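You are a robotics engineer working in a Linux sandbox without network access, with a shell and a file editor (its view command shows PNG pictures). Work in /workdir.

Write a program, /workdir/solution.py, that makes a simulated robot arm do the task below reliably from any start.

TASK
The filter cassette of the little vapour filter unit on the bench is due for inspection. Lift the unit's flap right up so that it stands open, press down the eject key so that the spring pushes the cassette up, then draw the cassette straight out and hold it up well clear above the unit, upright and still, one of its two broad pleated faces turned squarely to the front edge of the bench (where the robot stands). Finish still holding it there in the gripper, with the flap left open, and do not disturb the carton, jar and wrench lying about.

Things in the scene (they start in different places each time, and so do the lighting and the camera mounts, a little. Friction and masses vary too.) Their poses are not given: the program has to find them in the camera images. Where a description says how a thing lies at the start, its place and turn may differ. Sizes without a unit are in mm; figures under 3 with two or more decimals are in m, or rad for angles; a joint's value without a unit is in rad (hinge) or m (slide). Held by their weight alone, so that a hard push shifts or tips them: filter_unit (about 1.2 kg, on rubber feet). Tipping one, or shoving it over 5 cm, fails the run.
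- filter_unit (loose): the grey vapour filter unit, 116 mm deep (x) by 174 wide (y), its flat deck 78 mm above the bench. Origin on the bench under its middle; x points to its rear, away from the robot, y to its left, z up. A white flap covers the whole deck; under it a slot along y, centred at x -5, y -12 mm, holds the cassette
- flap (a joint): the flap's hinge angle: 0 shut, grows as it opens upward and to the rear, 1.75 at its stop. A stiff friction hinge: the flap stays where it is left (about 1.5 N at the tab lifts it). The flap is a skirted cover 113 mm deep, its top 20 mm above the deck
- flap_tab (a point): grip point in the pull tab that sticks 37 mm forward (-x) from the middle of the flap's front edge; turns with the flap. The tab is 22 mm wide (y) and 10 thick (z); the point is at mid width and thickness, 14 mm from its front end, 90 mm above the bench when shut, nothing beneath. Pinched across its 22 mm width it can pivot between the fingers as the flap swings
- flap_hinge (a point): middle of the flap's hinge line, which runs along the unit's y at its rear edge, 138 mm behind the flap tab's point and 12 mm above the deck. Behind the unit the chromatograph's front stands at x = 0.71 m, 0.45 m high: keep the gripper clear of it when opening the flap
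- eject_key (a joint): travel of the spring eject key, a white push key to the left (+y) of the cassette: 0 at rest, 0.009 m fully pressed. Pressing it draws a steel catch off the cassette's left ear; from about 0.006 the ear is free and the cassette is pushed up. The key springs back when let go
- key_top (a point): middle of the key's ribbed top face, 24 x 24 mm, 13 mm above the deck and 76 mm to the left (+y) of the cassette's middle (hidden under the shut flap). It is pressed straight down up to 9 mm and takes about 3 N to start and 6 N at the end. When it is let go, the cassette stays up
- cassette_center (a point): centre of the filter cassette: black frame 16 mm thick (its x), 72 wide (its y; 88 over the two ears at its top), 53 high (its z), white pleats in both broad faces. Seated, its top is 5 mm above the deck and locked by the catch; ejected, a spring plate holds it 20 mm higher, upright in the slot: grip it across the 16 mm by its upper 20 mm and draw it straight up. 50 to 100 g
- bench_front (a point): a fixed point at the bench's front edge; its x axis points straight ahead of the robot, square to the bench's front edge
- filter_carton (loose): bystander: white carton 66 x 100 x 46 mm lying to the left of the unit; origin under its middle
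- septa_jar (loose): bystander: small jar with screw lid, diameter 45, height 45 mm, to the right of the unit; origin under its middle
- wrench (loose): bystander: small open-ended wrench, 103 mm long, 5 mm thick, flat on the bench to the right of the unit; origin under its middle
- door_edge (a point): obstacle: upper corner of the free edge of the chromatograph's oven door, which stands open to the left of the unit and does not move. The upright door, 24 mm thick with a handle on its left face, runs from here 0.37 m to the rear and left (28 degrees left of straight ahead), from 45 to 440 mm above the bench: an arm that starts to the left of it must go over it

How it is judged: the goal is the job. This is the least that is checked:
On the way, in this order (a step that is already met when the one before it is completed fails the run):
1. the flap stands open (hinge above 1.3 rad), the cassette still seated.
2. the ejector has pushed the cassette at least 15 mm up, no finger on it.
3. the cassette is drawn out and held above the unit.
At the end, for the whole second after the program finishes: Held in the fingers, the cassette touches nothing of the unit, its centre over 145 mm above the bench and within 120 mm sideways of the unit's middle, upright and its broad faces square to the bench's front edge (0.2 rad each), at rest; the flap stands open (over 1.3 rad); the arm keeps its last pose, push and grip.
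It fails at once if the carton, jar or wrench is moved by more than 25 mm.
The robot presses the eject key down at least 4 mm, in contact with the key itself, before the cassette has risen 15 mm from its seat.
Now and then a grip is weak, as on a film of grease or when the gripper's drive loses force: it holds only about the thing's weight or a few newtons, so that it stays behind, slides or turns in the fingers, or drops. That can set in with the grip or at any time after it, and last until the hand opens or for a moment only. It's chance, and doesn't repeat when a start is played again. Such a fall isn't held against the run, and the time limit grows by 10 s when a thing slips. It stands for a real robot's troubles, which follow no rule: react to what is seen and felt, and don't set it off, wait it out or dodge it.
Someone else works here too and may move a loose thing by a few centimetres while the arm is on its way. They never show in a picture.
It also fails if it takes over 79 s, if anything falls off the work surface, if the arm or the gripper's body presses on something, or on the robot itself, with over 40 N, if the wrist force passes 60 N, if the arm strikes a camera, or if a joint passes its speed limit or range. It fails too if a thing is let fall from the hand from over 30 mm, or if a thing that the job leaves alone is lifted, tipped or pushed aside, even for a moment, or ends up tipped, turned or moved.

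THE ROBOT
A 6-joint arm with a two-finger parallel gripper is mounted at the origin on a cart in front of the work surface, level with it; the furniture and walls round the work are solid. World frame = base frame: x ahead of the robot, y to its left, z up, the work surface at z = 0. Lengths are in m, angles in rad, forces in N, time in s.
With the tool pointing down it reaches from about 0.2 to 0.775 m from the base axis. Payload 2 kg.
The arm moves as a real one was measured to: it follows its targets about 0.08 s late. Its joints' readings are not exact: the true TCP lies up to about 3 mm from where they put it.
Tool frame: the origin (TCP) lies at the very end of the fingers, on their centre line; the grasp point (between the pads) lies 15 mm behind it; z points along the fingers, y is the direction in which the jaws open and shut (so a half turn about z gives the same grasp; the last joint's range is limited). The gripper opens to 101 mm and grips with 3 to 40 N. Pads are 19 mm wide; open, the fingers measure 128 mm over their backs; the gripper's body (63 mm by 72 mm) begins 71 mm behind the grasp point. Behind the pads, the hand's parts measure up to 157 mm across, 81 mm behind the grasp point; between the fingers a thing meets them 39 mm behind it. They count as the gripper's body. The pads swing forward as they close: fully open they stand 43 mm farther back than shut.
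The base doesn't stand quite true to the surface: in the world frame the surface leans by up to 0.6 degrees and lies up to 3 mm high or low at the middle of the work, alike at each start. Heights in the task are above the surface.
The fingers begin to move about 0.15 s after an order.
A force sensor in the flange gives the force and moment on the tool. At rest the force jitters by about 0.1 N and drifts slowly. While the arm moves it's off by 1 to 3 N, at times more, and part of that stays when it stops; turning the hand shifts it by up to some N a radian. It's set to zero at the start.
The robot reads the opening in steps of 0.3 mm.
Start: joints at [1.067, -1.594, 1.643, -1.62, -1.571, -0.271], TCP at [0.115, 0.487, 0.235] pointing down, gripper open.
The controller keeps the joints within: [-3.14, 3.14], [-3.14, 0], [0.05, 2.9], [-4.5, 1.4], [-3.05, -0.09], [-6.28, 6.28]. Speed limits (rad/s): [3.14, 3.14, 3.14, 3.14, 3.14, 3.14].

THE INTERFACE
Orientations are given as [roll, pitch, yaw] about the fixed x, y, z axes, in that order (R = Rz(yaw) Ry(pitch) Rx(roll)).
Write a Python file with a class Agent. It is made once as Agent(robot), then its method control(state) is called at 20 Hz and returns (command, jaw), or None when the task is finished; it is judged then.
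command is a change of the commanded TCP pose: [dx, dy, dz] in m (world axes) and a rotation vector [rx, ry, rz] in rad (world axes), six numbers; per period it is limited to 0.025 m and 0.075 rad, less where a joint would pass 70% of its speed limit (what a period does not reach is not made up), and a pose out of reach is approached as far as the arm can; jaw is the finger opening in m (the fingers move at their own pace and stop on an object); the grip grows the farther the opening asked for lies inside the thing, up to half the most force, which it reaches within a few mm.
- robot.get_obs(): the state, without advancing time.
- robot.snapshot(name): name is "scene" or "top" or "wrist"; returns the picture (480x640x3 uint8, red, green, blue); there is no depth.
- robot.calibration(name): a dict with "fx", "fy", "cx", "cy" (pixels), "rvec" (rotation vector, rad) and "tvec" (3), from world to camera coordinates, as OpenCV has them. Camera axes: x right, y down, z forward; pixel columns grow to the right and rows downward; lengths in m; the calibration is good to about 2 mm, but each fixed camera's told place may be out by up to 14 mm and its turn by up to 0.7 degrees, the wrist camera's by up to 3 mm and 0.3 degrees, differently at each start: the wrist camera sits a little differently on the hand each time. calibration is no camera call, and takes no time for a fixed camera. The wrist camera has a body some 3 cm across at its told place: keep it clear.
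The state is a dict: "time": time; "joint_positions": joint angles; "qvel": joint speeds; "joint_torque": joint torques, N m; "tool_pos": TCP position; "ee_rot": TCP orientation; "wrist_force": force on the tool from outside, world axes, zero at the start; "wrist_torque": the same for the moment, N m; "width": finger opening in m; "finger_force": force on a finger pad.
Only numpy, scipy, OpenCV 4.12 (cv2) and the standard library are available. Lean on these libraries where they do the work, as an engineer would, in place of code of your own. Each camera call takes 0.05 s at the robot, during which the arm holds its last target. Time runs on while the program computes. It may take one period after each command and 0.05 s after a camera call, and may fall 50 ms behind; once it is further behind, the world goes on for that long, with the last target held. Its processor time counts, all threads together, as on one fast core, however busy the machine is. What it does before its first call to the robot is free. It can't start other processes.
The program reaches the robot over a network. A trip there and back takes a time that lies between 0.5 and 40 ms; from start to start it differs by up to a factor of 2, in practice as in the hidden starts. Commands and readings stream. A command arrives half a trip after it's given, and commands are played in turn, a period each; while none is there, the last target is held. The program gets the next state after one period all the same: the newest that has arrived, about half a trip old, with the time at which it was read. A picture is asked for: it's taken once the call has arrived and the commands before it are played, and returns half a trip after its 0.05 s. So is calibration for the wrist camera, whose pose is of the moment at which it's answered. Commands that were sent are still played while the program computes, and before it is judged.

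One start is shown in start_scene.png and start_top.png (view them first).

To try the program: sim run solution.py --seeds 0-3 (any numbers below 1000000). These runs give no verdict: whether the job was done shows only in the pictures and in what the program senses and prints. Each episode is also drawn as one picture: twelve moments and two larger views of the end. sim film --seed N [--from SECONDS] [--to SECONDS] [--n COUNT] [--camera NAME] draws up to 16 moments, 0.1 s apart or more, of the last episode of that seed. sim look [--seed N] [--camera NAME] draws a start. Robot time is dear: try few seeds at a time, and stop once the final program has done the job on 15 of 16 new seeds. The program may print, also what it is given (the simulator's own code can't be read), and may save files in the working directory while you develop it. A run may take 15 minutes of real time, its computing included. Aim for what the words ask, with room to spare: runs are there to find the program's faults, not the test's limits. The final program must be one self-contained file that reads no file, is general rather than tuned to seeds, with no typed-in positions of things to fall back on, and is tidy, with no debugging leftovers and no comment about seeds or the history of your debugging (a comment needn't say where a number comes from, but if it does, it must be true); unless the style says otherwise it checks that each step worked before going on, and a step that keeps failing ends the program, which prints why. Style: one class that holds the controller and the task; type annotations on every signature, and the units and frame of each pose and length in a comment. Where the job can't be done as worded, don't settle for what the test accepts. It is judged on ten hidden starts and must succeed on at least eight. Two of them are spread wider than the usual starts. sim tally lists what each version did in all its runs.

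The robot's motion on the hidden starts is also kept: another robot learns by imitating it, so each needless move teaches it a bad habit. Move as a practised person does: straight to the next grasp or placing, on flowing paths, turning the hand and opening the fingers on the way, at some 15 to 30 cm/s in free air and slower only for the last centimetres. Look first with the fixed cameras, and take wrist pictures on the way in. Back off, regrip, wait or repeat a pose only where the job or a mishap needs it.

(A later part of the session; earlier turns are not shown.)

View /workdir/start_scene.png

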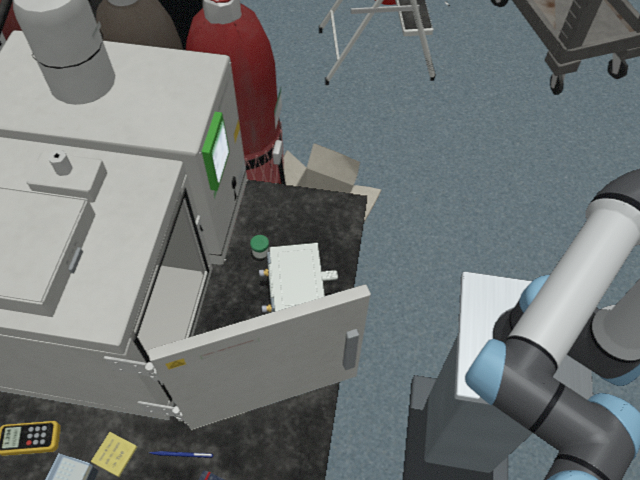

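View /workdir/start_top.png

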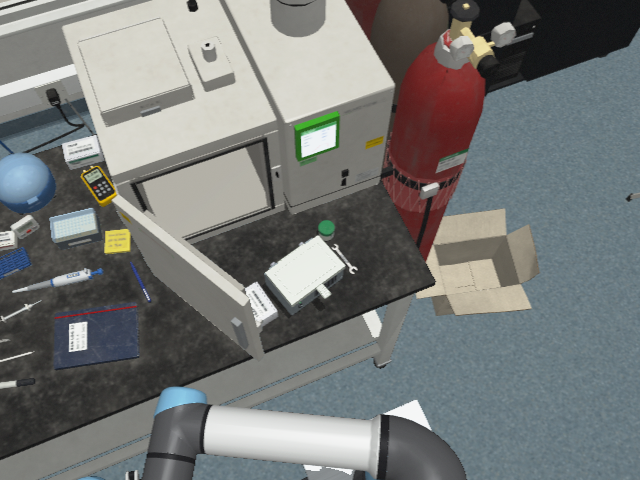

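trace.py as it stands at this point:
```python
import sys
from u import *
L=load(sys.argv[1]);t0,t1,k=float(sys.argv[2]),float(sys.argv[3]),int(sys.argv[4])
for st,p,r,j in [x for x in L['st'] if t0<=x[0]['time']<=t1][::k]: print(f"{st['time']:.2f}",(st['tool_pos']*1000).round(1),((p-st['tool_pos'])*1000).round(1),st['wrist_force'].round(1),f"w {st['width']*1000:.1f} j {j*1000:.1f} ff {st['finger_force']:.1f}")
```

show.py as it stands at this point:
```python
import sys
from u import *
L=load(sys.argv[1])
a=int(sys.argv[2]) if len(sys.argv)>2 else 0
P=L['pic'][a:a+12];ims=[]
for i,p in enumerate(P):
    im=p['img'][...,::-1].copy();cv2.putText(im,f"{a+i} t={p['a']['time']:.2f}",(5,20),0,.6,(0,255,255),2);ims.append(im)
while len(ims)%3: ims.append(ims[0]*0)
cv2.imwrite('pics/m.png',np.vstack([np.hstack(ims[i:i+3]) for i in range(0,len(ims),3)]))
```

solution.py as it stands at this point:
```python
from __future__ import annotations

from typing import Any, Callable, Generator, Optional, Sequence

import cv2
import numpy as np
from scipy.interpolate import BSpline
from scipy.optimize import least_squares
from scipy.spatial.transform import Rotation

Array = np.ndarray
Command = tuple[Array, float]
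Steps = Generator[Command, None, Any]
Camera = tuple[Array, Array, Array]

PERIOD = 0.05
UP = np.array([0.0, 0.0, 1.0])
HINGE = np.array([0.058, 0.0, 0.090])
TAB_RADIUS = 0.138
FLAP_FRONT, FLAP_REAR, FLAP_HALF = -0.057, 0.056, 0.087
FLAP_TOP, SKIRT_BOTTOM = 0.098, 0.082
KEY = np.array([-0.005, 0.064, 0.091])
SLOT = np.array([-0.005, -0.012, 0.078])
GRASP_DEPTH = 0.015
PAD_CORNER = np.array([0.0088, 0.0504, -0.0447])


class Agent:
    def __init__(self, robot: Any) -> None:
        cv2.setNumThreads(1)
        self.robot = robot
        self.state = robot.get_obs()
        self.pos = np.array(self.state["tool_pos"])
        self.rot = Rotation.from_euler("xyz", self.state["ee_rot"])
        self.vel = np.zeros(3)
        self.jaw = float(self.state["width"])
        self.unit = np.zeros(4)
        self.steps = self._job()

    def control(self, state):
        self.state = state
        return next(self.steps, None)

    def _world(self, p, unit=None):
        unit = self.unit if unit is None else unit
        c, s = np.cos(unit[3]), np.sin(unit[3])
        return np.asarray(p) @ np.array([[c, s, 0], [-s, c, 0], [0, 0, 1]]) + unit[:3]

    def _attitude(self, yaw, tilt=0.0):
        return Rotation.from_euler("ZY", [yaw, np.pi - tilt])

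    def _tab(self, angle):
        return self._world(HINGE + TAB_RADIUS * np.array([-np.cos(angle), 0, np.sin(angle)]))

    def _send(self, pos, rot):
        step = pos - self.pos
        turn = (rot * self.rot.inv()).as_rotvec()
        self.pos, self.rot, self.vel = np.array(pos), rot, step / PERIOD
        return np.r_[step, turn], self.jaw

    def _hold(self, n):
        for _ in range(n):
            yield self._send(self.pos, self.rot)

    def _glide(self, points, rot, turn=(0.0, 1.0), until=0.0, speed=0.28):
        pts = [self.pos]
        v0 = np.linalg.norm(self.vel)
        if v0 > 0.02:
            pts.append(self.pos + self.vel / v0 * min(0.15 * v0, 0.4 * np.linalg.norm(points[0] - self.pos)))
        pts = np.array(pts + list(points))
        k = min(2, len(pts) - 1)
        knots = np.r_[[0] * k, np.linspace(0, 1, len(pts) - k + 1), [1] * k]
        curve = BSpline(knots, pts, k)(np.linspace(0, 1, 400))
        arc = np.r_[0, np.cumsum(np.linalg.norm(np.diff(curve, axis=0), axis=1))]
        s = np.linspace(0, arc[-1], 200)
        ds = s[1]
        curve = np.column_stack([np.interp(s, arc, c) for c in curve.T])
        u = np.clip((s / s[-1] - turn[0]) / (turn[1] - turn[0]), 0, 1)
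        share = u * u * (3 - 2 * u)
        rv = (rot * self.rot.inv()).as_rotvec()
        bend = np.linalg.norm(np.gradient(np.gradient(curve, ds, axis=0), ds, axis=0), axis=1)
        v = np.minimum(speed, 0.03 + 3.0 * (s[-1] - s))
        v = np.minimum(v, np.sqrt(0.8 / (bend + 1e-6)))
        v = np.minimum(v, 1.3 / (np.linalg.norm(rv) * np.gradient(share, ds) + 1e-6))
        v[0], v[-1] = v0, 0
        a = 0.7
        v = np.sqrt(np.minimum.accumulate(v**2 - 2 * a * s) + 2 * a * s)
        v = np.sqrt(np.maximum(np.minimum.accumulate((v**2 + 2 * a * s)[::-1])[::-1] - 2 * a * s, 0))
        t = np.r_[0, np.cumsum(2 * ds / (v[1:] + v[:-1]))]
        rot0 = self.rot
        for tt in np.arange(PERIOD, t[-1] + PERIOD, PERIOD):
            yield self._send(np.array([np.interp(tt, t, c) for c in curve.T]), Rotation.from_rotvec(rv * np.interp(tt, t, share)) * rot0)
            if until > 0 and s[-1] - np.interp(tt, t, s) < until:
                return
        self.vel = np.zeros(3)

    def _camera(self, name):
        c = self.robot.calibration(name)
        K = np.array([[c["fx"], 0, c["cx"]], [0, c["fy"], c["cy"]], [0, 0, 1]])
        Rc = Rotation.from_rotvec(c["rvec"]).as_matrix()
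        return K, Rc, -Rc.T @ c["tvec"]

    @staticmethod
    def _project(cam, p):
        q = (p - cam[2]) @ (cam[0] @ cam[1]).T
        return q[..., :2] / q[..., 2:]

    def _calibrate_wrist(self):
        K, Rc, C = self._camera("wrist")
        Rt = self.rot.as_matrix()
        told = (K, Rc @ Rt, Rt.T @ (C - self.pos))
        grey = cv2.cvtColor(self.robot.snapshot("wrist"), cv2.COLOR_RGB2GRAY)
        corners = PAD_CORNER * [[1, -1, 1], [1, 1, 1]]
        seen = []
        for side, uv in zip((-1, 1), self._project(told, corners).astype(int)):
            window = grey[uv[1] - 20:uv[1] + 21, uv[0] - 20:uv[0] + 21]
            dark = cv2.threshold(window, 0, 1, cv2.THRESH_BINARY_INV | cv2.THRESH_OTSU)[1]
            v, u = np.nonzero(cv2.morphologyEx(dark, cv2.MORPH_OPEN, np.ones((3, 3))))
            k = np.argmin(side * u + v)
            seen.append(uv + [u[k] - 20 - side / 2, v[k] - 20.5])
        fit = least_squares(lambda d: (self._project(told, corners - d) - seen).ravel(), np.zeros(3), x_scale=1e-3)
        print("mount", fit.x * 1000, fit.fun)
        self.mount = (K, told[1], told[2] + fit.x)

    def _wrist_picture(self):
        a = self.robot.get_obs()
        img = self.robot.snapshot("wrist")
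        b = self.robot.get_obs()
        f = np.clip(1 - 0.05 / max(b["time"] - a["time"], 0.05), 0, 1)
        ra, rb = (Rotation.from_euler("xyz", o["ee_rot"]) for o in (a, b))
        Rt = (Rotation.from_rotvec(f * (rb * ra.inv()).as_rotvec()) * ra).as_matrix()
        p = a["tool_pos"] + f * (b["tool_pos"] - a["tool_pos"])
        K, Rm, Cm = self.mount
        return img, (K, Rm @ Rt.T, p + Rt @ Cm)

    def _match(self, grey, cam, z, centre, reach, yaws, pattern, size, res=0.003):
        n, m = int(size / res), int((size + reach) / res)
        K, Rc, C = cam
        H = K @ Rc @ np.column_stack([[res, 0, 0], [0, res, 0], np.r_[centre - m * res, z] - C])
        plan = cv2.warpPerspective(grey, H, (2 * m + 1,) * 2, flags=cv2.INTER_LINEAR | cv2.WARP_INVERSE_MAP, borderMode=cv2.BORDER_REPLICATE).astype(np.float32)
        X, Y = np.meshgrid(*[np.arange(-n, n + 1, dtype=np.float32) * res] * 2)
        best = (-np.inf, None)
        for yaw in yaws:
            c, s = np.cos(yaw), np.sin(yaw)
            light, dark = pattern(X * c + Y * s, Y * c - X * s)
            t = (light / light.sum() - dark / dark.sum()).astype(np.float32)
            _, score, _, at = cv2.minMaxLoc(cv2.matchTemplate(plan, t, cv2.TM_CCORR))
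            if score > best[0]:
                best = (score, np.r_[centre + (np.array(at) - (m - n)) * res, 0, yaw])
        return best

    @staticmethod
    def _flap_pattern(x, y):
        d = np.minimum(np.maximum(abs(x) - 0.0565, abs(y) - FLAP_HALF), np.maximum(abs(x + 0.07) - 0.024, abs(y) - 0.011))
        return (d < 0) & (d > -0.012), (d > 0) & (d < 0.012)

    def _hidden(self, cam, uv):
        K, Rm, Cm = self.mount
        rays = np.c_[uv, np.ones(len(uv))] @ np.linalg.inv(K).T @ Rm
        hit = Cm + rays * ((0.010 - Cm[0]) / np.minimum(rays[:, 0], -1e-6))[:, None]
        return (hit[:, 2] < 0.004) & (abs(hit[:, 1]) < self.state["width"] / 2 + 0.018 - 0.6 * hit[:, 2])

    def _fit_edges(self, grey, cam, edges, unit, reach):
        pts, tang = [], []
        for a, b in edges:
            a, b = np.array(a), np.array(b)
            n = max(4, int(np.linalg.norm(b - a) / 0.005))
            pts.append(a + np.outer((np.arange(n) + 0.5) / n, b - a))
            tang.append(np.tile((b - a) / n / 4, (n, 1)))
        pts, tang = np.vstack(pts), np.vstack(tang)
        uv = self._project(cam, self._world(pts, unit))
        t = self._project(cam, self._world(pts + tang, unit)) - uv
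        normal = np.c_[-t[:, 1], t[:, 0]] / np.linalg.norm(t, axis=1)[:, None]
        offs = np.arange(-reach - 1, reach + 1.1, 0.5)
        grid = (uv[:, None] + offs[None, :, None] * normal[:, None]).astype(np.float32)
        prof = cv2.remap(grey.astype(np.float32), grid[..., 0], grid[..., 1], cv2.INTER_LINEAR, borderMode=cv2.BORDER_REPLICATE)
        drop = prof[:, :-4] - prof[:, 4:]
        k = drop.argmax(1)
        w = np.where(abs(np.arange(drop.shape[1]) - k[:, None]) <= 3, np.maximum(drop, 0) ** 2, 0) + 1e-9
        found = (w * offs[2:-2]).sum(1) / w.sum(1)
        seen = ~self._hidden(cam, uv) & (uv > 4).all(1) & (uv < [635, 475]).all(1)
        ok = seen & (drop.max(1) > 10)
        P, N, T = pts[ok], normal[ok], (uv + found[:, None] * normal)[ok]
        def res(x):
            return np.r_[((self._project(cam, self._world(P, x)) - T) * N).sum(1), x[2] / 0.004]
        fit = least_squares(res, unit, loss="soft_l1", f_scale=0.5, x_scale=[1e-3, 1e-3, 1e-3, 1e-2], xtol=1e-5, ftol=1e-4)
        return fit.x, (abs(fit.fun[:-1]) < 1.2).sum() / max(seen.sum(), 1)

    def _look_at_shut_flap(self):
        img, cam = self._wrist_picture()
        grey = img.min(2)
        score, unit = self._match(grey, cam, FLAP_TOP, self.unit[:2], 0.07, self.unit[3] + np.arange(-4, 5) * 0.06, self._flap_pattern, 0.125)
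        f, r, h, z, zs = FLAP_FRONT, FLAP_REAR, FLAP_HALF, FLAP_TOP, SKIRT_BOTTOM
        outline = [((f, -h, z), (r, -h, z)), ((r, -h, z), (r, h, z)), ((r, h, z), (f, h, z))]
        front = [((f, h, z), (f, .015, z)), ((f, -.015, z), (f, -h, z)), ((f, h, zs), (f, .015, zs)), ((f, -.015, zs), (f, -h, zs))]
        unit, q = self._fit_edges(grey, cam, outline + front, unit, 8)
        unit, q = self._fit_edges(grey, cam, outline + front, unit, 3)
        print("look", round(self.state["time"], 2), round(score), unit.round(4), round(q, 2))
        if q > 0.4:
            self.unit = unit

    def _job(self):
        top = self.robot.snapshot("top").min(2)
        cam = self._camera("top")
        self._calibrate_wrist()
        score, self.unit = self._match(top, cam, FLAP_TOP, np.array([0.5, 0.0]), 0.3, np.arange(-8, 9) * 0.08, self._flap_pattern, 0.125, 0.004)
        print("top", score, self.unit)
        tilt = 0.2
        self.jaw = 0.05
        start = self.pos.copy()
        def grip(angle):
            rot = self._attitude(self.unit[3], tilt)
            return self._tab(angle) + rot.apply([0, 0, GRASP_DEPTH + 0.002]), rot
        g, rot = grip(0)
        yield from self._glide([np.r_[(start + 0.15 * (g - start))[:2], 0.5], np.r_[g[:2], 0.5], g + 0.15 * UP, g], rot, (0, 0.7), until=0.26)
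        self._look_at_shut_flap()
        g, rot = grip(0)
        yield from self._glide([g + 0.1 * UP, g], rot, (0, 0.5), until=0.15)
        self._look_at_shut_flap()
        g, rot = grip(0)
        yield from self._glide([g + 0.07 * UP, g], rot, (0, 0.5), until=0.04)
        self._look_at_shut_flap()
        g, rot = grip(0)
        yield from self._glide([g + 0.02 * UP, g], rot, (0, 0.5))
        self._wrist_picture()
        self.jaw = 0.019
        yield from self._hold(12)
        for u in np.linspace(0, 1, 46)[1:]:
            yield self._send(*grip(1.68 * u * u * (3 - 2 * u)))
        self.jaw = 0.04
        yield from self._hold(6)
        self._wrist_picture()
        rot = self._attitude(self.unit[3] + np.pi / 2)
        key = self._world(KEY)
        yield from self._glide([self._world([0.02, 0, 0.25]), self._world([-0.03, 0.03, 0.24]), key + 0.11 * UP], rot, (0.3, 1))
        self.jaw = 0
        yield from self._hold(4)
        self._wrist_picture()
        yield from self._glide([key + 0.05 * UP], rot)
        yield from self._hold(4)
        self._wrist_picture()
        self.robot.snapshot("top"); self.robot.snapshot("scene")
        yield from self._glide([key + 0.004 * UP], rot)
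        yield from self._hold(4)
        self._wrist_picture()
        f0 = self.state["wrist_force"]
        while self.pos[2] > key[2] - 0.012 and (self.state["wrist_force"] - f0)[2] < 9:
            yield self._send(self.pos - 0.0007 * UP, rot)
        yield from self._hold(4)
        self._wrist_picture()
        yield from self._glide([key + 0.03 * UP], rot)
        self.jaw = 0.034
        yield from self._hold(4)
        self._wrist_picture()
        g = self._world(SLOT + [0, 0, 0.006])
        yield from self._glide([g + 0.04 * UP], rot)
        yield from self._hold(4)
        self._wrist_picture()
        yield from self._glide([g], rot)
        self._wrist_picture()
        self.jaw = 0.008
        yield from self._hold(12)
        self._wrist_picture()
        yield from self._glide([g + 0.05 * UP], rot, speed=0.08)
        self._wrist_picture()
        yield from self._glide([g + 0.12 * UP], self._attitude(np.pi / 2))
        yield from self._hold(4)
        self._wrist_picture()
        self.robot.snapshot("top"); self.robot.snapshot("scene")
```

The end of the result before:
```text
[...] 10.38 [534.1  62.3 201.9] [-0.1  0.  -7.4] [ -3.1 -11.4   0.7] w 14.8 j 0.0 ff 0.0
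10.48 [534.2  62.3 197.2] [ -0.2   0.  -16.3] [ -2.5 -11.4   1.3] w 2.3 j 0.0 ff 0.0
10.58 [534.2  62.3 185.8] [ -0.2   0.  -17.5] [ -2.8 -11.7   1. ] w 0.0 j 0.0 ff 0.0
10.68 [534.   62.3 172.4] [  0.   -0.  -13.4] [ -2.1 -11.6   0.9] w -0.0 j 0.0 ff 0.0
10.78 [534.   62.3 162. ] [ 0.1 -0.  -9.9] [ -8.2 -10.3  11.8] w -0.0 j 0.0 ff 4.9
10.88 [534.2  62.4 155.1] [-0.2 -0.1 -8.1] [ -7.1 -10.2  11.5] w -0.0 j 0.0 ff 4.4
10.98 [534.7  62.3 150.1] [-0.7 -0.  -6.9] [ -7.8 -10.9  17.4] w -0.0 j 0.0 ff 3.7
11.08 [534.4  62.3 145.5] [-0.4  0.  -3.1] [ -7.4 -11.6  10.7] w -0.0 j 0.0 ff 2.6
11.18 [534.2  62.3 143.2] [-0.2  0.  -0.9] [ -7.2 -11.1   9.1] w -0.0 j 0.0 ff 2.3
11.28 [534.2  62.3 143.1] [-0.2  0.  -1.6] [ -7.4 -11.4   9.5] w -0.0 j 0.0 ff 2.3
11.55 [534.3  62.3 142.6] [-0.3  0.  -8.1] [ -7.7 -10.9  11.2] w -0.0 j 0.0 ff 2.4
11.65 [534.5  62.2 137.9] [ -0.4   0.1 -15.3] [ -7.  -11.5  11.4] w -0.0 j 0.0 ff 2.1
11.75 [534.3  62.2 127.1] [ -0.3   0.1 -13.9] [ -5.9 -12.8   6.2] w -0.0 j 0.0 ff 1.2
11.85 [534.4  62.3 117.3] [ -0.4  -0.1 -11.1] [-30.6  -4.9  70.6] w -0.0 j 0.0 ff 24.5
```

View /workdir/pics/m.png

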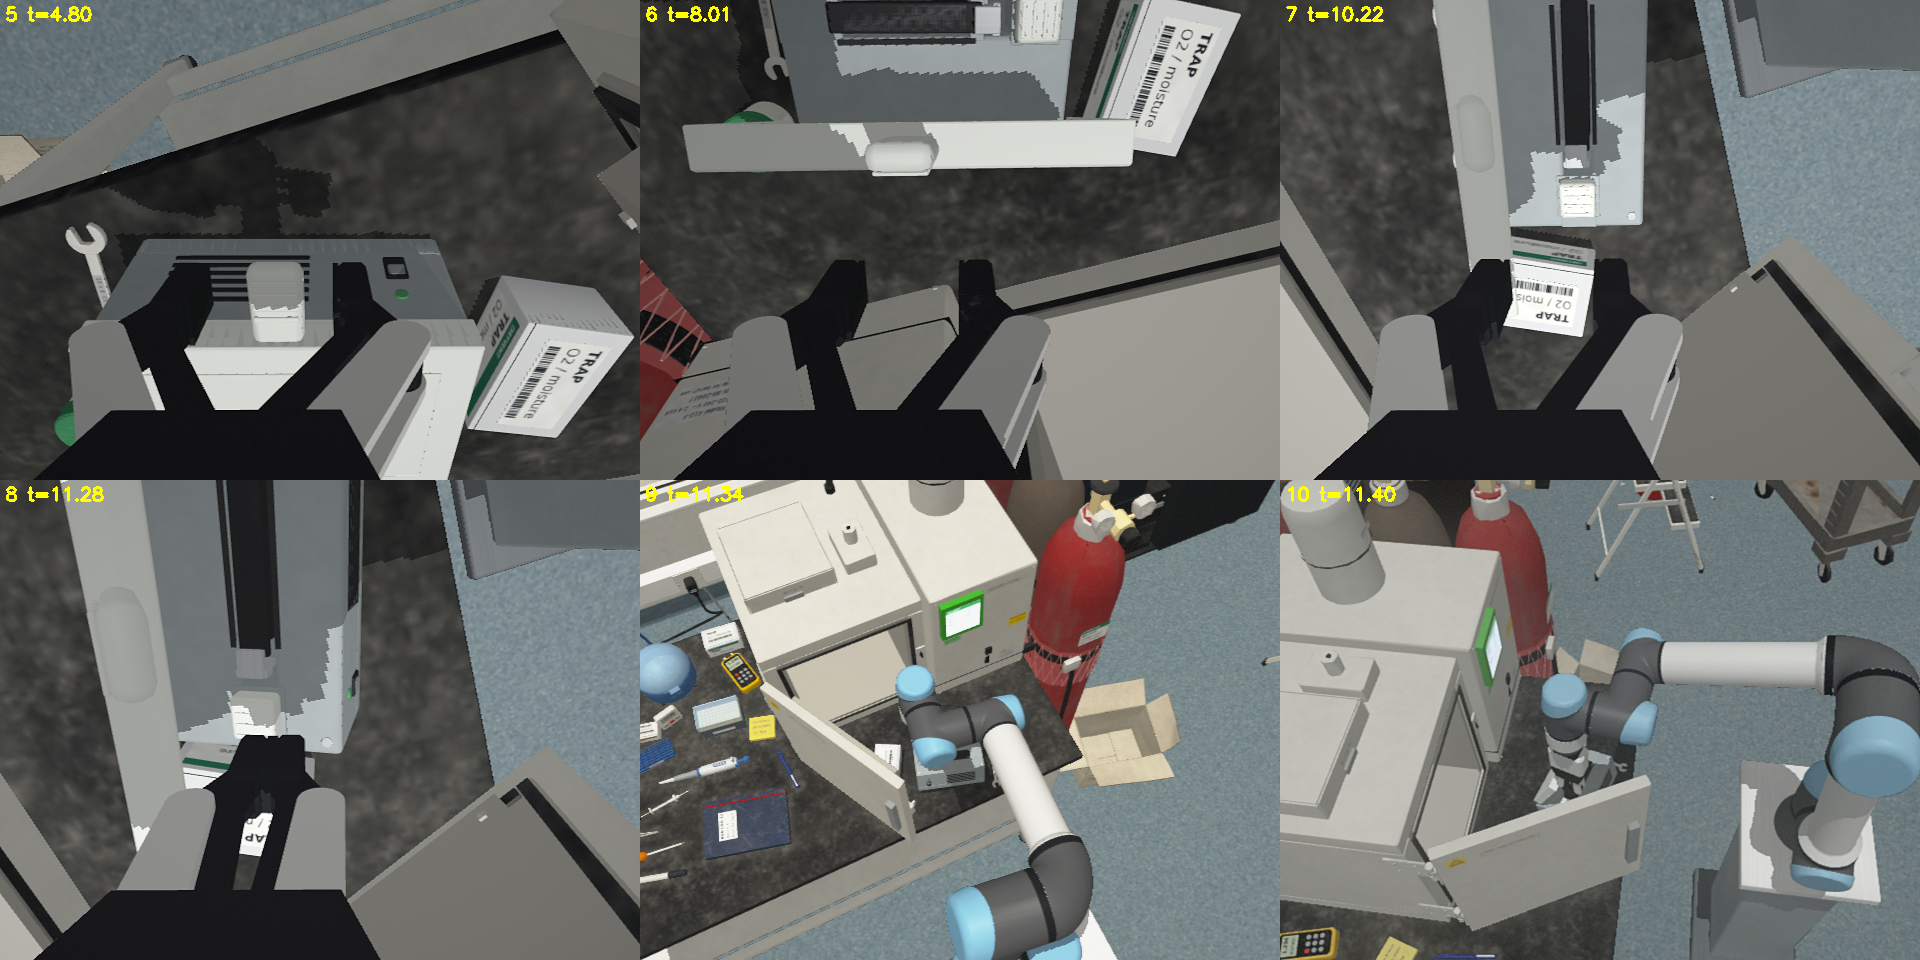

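```bash
cd /workdir; sim film --seed 0 --from 6.6 --to 8.4 --n 16 --camera wrist; sim film --seed 0 --from 6.6 --to 11.8 --n 16 --camera scene; python3 trace.py 0 7.7 8.3 1
```

```text
picture: /workdir/pics/part_0_0.png
picture: /workdir/pics/part_1_0.png
7.71 [591.5 -22.5 212.6] [ 0.9 -0.8 -0.7] [-8.7  0.2  6.1] w 21.3 j 40.0 ff 23.4
7.76 [592.3 -22.7 212.5] [ 0.1 -0.5 -0.6] [-8.4  0.2  6.4] w 21.3 j 40.0 ff 23.4
7.81 [592.5 -22.8 212.5] [-0.2 -0.4 -0.6] [-8.5 -0.   5.9] w 21.3 j 40.0 ff 23.4
7.86 [592.6 -22.8 212.5] [-0.2 -0.4 -0.6] [-8.8 -0.1  6.1] w 21.3 j 40.0 ff 23.4
7.91 [592.5 -23.1 212.2] [-0.1 -0.2 -0.3] [-6.9 -3.7 -1.3] w 25.3 j 40.0 ff 0.0
7.96 [592.4 -23.2 212. ] [-0.  -0.1 -0.1] [-7.1 -4.1 -1.4] w 31.5 j 40.0 ff 0.0
8.01 [592.4 -23.2 211.9] [-0.7  0.2  0.5] [-7.  -4.1 -1.1] w 38.1 j 40.0 ff 0.0
8.12 [592.4 -23.3 211.9] [-2.7  0.9  2. ] [-6.8 -4.  -1.4] w 40.0 j 40.0 ff 0.0
8.17 [591.9 -23.1 212.1] [-5.7  1.9  4.2] [-6.7 -4.3 -1.6] w 40.0 j 40.0 ff 0.0
8.22 [590.6 -22.7 213. ] [-9.2  3.1  6.8] [-6.6 -4.2 -1.5] w 40.0 j 40.0 ff 0.0
8.27 [588.  -21.9 214.7] [-12.9   4.5   9.3] [-5.9 -4.4 -2. ] w 40.0 j 40.0 ff 0.0
```

View /workdir/pics/part_0_0.png

View /workdir/pics/part_1_0.png

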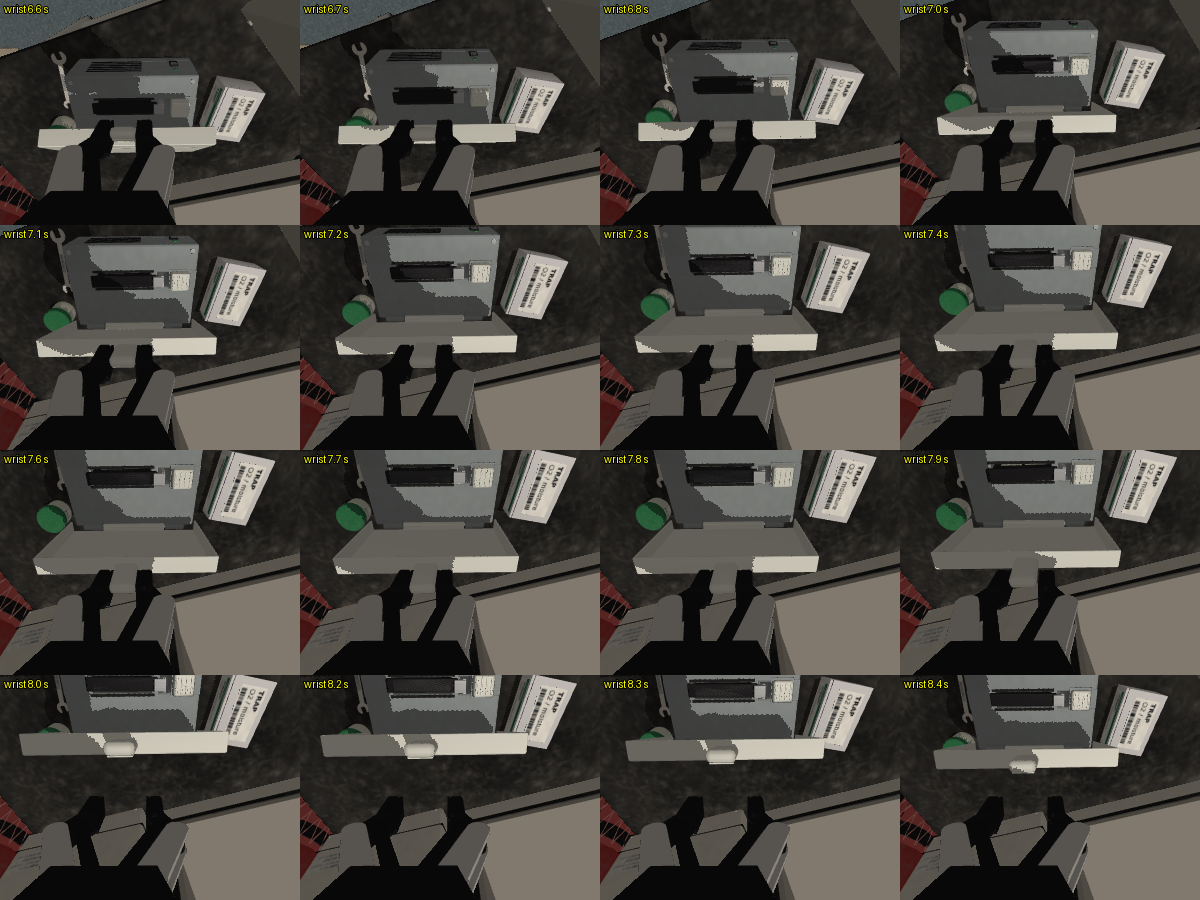

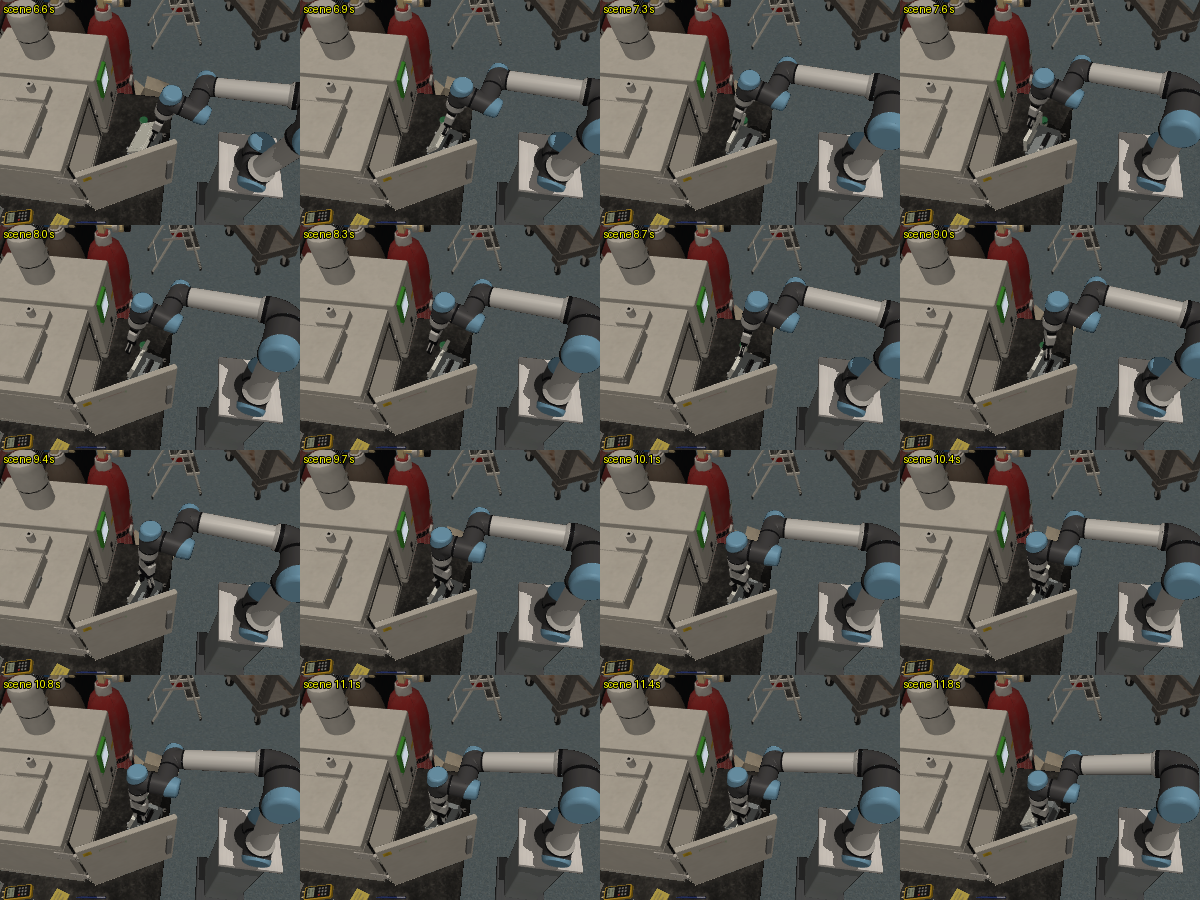

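```bash
cd /workdir; python3 - <<'E'
s=open('solution.py').read()
a=s.index("        self.jaw = 0.019");b=s.index("        self.jaw = 0.04\n")
s=s[:a]+'''        self.jaw = 0.0215
        yield from self._hold(3)
        f0 = self.state["wrist_force"]
        yield from self._hold(8)
        give = np.zeros(2)
        for u in np.linspace(0, 1, 51)[1:]:
            angle = 1.68 * u * u * (3 - 2 * u)
            axes = self._world([[-np.cos(angle), 0, np.sin(angle)], [0, 1, 0]]) - self.unit[:3]
            give += 2e-5 * (axes @ (self.state["wrist_force"] - f0) + [1.0, 0])
            self.jaw += 1.5e-5 * (self.state["finger_force"] - 5)
            p, rot = grip(angle)
            yield self._send(p + give @ axes, rot)
        print("give", give)
        yield from self._hold(2)
        self._wrist_picture()
'''+s[b:]
s=s.replace('''        yield from self._glide([self._world([0.02, 0, 0.25]), self._world([-0.03, 0.03, 0.24]), key + 0.11 * UP], rot, (0.3, 1))
''','''        yield from self._glide([self._world([0.02, 0, 0.225])], self.rot)
        self._wrist_picture()
        yield from self._glide([self._world([-0.03, 0.03, 0.22]), key + 0.11 * UP], rot, (0.0, 1))
''')
s=s.replace('''        rot0 = self.rot
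''','''        rot0 = self.rot
        base = self.state["wrist_force"].copy()
''').replace('''            if until > 0 and''','''            d = self.state["wrist_force"] - base
            base += np.clip(d, -0.4, 0.4)
            if np.linalg.norm(d) > 12:
                yield self._send(self.state["tool_pos"], self.rot)
                raise RuntimeError("bump")
            if until > 0 and''')
open('solution.py','w').write(s)
E
cat solution.py wrap.py > dev.py; sim run dev.py --seeds 0; python3 show.py 1 6; python3 trace.py 1 4.8 8.6 2;python3 trace.py 1 12.5 30 2
```

View /workdir/pics/m.png

```text
seed 0: stopped at 14.84 s: the program stopped with an error, or used up its computing time (14.84 s)
  peaks (forces smoothed over 0.04 s; joint_speed as a share of its limit): {'wrist_N': 29.98, 'joint_speed': 0.49}
  printed:
    Traceback (most recent call last):
      File "/workdir/dev.py", line 314, in control
        o=super().control(st)
      File "/workdir/dev.py", line 42, in control
        return next(self.steps, None)
      File "/workdir/dev.py", line 270, in _job
        yield from self._glide([key + 0.03 * UP], rot)
      File "/workdir/dev.py", line 98, in _glide
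        raise RuntimeError("bump")
    RuntimeError: bump
    log 1
    mount [ 1.19203969 -0.67841033  1.12512085] [-1.56907542e-04 -4.46529348e-01  1.56869093e-04  4.46286030e-01]
    top 143.16554260253906 [ 0.528  0.     0.    -0.32 ]
    look 3.22 125 [ 0.5223 -0.0013  0.0006 -0.3192] 0.5
    look 3.67 107 [ 0.5194 -0.001   0.0044 -0.3083] 0.85
    look 4.13 53 [ 5.195e-01 -3.000e-04  1.400e-03 -3.059e-01] 0.95
    give [0.00208087 0.00226115]
seed 0 drawn, picture: /workdir/pics/film_6_0.png
1 run
4.80 [446.4  22.8  75.8] [ 0.  -0.  -1.1] [-7.  -4.3 -1.7] w 50.0 j 21.5 ff 0.0
4.96 [446.4  22.8  74.7] [ 0. -0.  0.] [-6.9 -4.2 -1.2] w 50.0 j 21.5 ff 0.0
5.06 [446.4  22.8  74.7] [-0.  0.  0.] [-6.8 -4.2 -1.5] w 46.0 j 21.5 ff 0.0
5.16 [446.4  22.8  74.7] [0. 0. 0.] [-7.1 -4.4 -1.3] w 33.2 j 21.5 ff 0.0
5.26 [446.7  23.2  74.9] [-0.2 -0.4 -0.2] [-6.6 -1.2  1.9] w 22.2 j 21.5 ff 1.8
5.36 [446.7  23.2  74.9] [-0.2 -0.4 -0.2] [-6.8 -0.4  2.2] w 21.9 j 21.5 ff 5.1
5.46 [446.7  23.2  74.9] [-0.3 -0.2  0.9] [-6.6 -0.9  1.5] w 21.9 j 21.5 ff 5.1
5.56 [446.6  23.2  75.4] [-0.  -0.2  3.5] [-3.7 -2.6 -2.9] w 21.9 j 21.5 ff 5.3
5.66 [446.6  23.2  77.8] [ 0.3 -0.2  6.1] [-3.9 -3.  -3.6] w 21.9 j 21.5 ff 5.3
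5.76 [446.7  23.3  82.1] [ 0.8 -0.3  8.5] [-5.3 -3.2 -3.8] w 21.9 j 21.5 ff 5.3
5.86 [447.2  23.2  88.1] [ 1.5 -0.5 10.6] [-5.8 -3.1 -3.7] w 21.9 j 21.5 ff 5.3
5.96 [448.1  22.9  95.7] [ 2.5 -0.8 12.3] [-6.4 -3.  -3.5] w 21.9 j 21.5 ff 5.3
6.06 [449.7  22.5 104.6] [ 3.7 -1.2 13.7] [-6.6 -2.7 -3.8] w 21.9 j 21.6 ff 5.3
6.16 [452.2  21.8 114.5] [ 5.1 -1.7 14.7] [-7.9 -2.6 -3.3] w 21.9 j 21.6 ff 5.4
6.26 [455.8  20.7 125.3] [ 6.7 -2.2 15.2] [-8.3 -2.9 -3.4] w 21.9 j 21.6 ff 5.4
6.36 [460.6  19.3 136.4] [ 8.4 -2.8 15.3] [-7.8 -2.4 -3.2] w 21.9 j 21.6 ff 5.5
6.46 [466.6  17.5 147.7] [10.1 -3.4 14.9] [-8.2 -1.7 -3.3] w 21.9 j 21.6 ff 5.6
6.56 [473.8  15.3 158.7] [11.6 -3.9 14.2] [-9.7 -2.4 -2.9] w 21.9 j 21.6 ff 5.8
6.66 [482.3  12.7 169.2] [13.  -4.3 13. ] [-7.3 -0.6 -2.1] w 21.9 j 21.7 ff 5.9
6.76 [491.9   9.8 179. ] [14.1 -4.7 11.5] [-9.3 -1.  -1.3] w 21.9 j 21.7 ff 5.7
6.86 [502.3   6.7 187.6] [14.9 -4.9  9.8] [-8.7 -0.9 -0.1] w 21.9 j 21.7 ff 5.4
6.96 [513.3   3.3 195.1] [15.2 -5.   8. ] [-9.5 -1.1 -0.2] w 21.9 j 21.7 ff 5.2
7.06 [524.6  -0.1 201.2] [15.1 -5.   6.2] [-9.3 -0.6  0.7] w 21.9 j 21.7 ff 5.2
7.16 [536.   -3.6 206.1] [14.6 -4.8  4.5] [-8.3  0.1  2.1] w 21.9 j 21.7 ff 5.2
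7.26 [547.   -7.  209.7] [13.8 -4.6  2.9] [-8.9 -0.5  0.9] w 21.9 j 21.7 ff 5.2
7.36 [557.4 -10.1 212.1] [12.5 -4.1  1.6] [-8.3 -1.1  2.1] w 21.9 j 21.7 ff 5.2
7.46 [566.9 -13.  213.6] [10.9 -3.6  0.6] [-8.4 -0.7  2.1] w 21.9 j 21.7 ff 5.2
7.56 [575.3 -15.6 214.2] [ 9.  -3.  -0.1] [-7.8 -1.2  2. ] w 21.9 j 21.7 ff 5.1
7.66 [582.3 -17.7 214.4] [ 6.9 -2.3 -0.4] [-8.  -1.9  1.9] w 21.9 j 21.7 ff 5.0
7.76 [587.7 -19.4 214.3] [ 4.5 -1.5 -0.4] [-7.7 -1.7  2.2] w 21.9 j 21.7 ff 5.0
7.86 [591.3 -20.5 214.2] [ 2.  -0.7 -0.3] [-7.3 -2.5  2.1] w 21.9 j 21.7 ff 4.9
7.96 [593.  -21.  214.1] [ 0.2 -0.2 -0.2] [-8.  -2.7  1.3] w 21.9 j 21.7 ff 4.8
8.12 [593.3 -21.  214.1] [-0.  -0.1 -0.1] [-8.1 -2.6  1. ] w 21.9 j 40.0 ff 4.8
8.22 [593.3 -21.  214.1] [-0.  -0.2 -0.2] [-8.1 -2.8  1. ] w 21.9 j 40.0 ff 4.8
8.32 [593.3 -21.2 214. ] [-0. -0. -0.] [-7.1 -4.  -0.9] w 32.1 j 40.0 ff 0.0
8.48 [593.2 -21.2 214. ] [-3.3  0.9  0.7] [-6.9 -4.3 -1. ] w 40.0 j 40.0 ff 0.0
8.58 [591.1 -20.6 214.2] [-11.1   3.    2.7] [-6.1 -4.3 -2.1] w 40.0 j 40.0 ff 0.0
12.53 [534.2  62.3 137.2] [ -0.2   0.  -14.6] [ -3.  -10.8   1.1] w -0.0 j 0.0 ff 0.0
12.62 [534.1  62.3 126.6] [ -0.1   0.  -13.4] [ -3.1 -11.4  -0. ] w -0.0 j 0.0 ff 0.0
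12.72 [534.   62.3 116.3] [  0.  -0. -10.] [ -2.9 -11.5   0.4] w -0.0 j 0.0 ff 0.0
12.82 [533.9  62.3 108.5] [ 0.1 -0.  -7.4] [ -2.6 -11.7   0.1] w -0.0 j 0.0 ff 0.0
12.93 [534.   62.3 102.7] [ 0.1 -0.  -5.5] [ -2.6 -12.1  -0.1] w -0.0 j 0.0 ff 0.0
13.03 [534.   62.3  98.5] [ 0.  -0.  -2.2] [ -2.6 -12.2   0. ] w -0.0 j 0.0 ff 0.0
13.12 [533.9  62.3  96.5] [ 0.1 -0.  -0.1] [ -2.8 -11.4   0.4] w -0.0 j 0.0 ff 0.0
13.22 [534.   62.3  96.3] [0. 0. 0.] [ -2.9 -11.7   0.5] w -0.0 j 0.0 ff 0.0
13.38 [534.   62.3  96.3] [-0.   0.  -1.4] [ -2.8 -11.5   0.3] w -0.0 j 0.0 ff 0.0
13.48 [534.1  62.3  95.4] [-0.   0.  -1.9] [ -3.4 -11.1   0.4] w -0.0 j 0.0 ff 0.0
13.58 [534.   62.3  94. ] [-0.  -0.  -1.9] [ -2.7 -11.5   0.4] w -0.0 j 0.0 ff 0.0
13.68 [534.   62.3  92.6] [-0.   0.  -1.9] [ -2.5 -11.6   0.3] w -0.0 j 0.0 ff 0.0
13.78 [534.1  62.3  91.4] [-0.1  0.  -2. ] [ -3.6 -11.3   3.2] w 0.0 j 0.0 ff 1.4
13.88 [534.1  62.3  90. ] [-0.1  0.  -2.1] [ -4.3 -11.2   4. ] w 0.0 j 0.0 ff 1.8
13.98 [534.1  62.3  88.7] [-0.1  0.  -2.1] [ -4.9 -11.3   5.2] w 0.0 j 0.0 ff 2.1
14.08 [534.1  62.2  87.3] [-0.1  0.  -2.1] [ -4.9 -11.2   5.4] w 0.0 j 0.0 ff 2.3
14.18 [534.1  62.2  85.9] [-0.1  0.  -2.1] [ -4.7 -11.5   5.5] w 0.0 j 0.0 ff 2.4
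14.28 [534.1  62.2  84.5] [-0.1  0.  -2.2] [ -5.2 -11.6   5.6] w 0.0 j 0.0 ff 2.6
14.38 [534.1  62.2  83.2] [-0.1  0.1 -2.2] [ -5.2 -12.1   6. ] w 0.0 j 0.0 ff 2.9
14.48 [534.4  62.2  82.5] [-0.3  0.1 -1.6] [-13.4 -11.2  27.8] w 0.0 j 0.0 ff 13.7
14.58 [534.4  62.2  82.5] [-0.4  0.1 -1.5] [-14.2 -11.1  28. ] w 0.0 j 0.0 ff 13.9
14.74 [534.4  62.2  82.6] [-0.4  0.1  1.9] [-13.8 -11.4  26.4] w 0.0 j 0.0 ff 13.2
```

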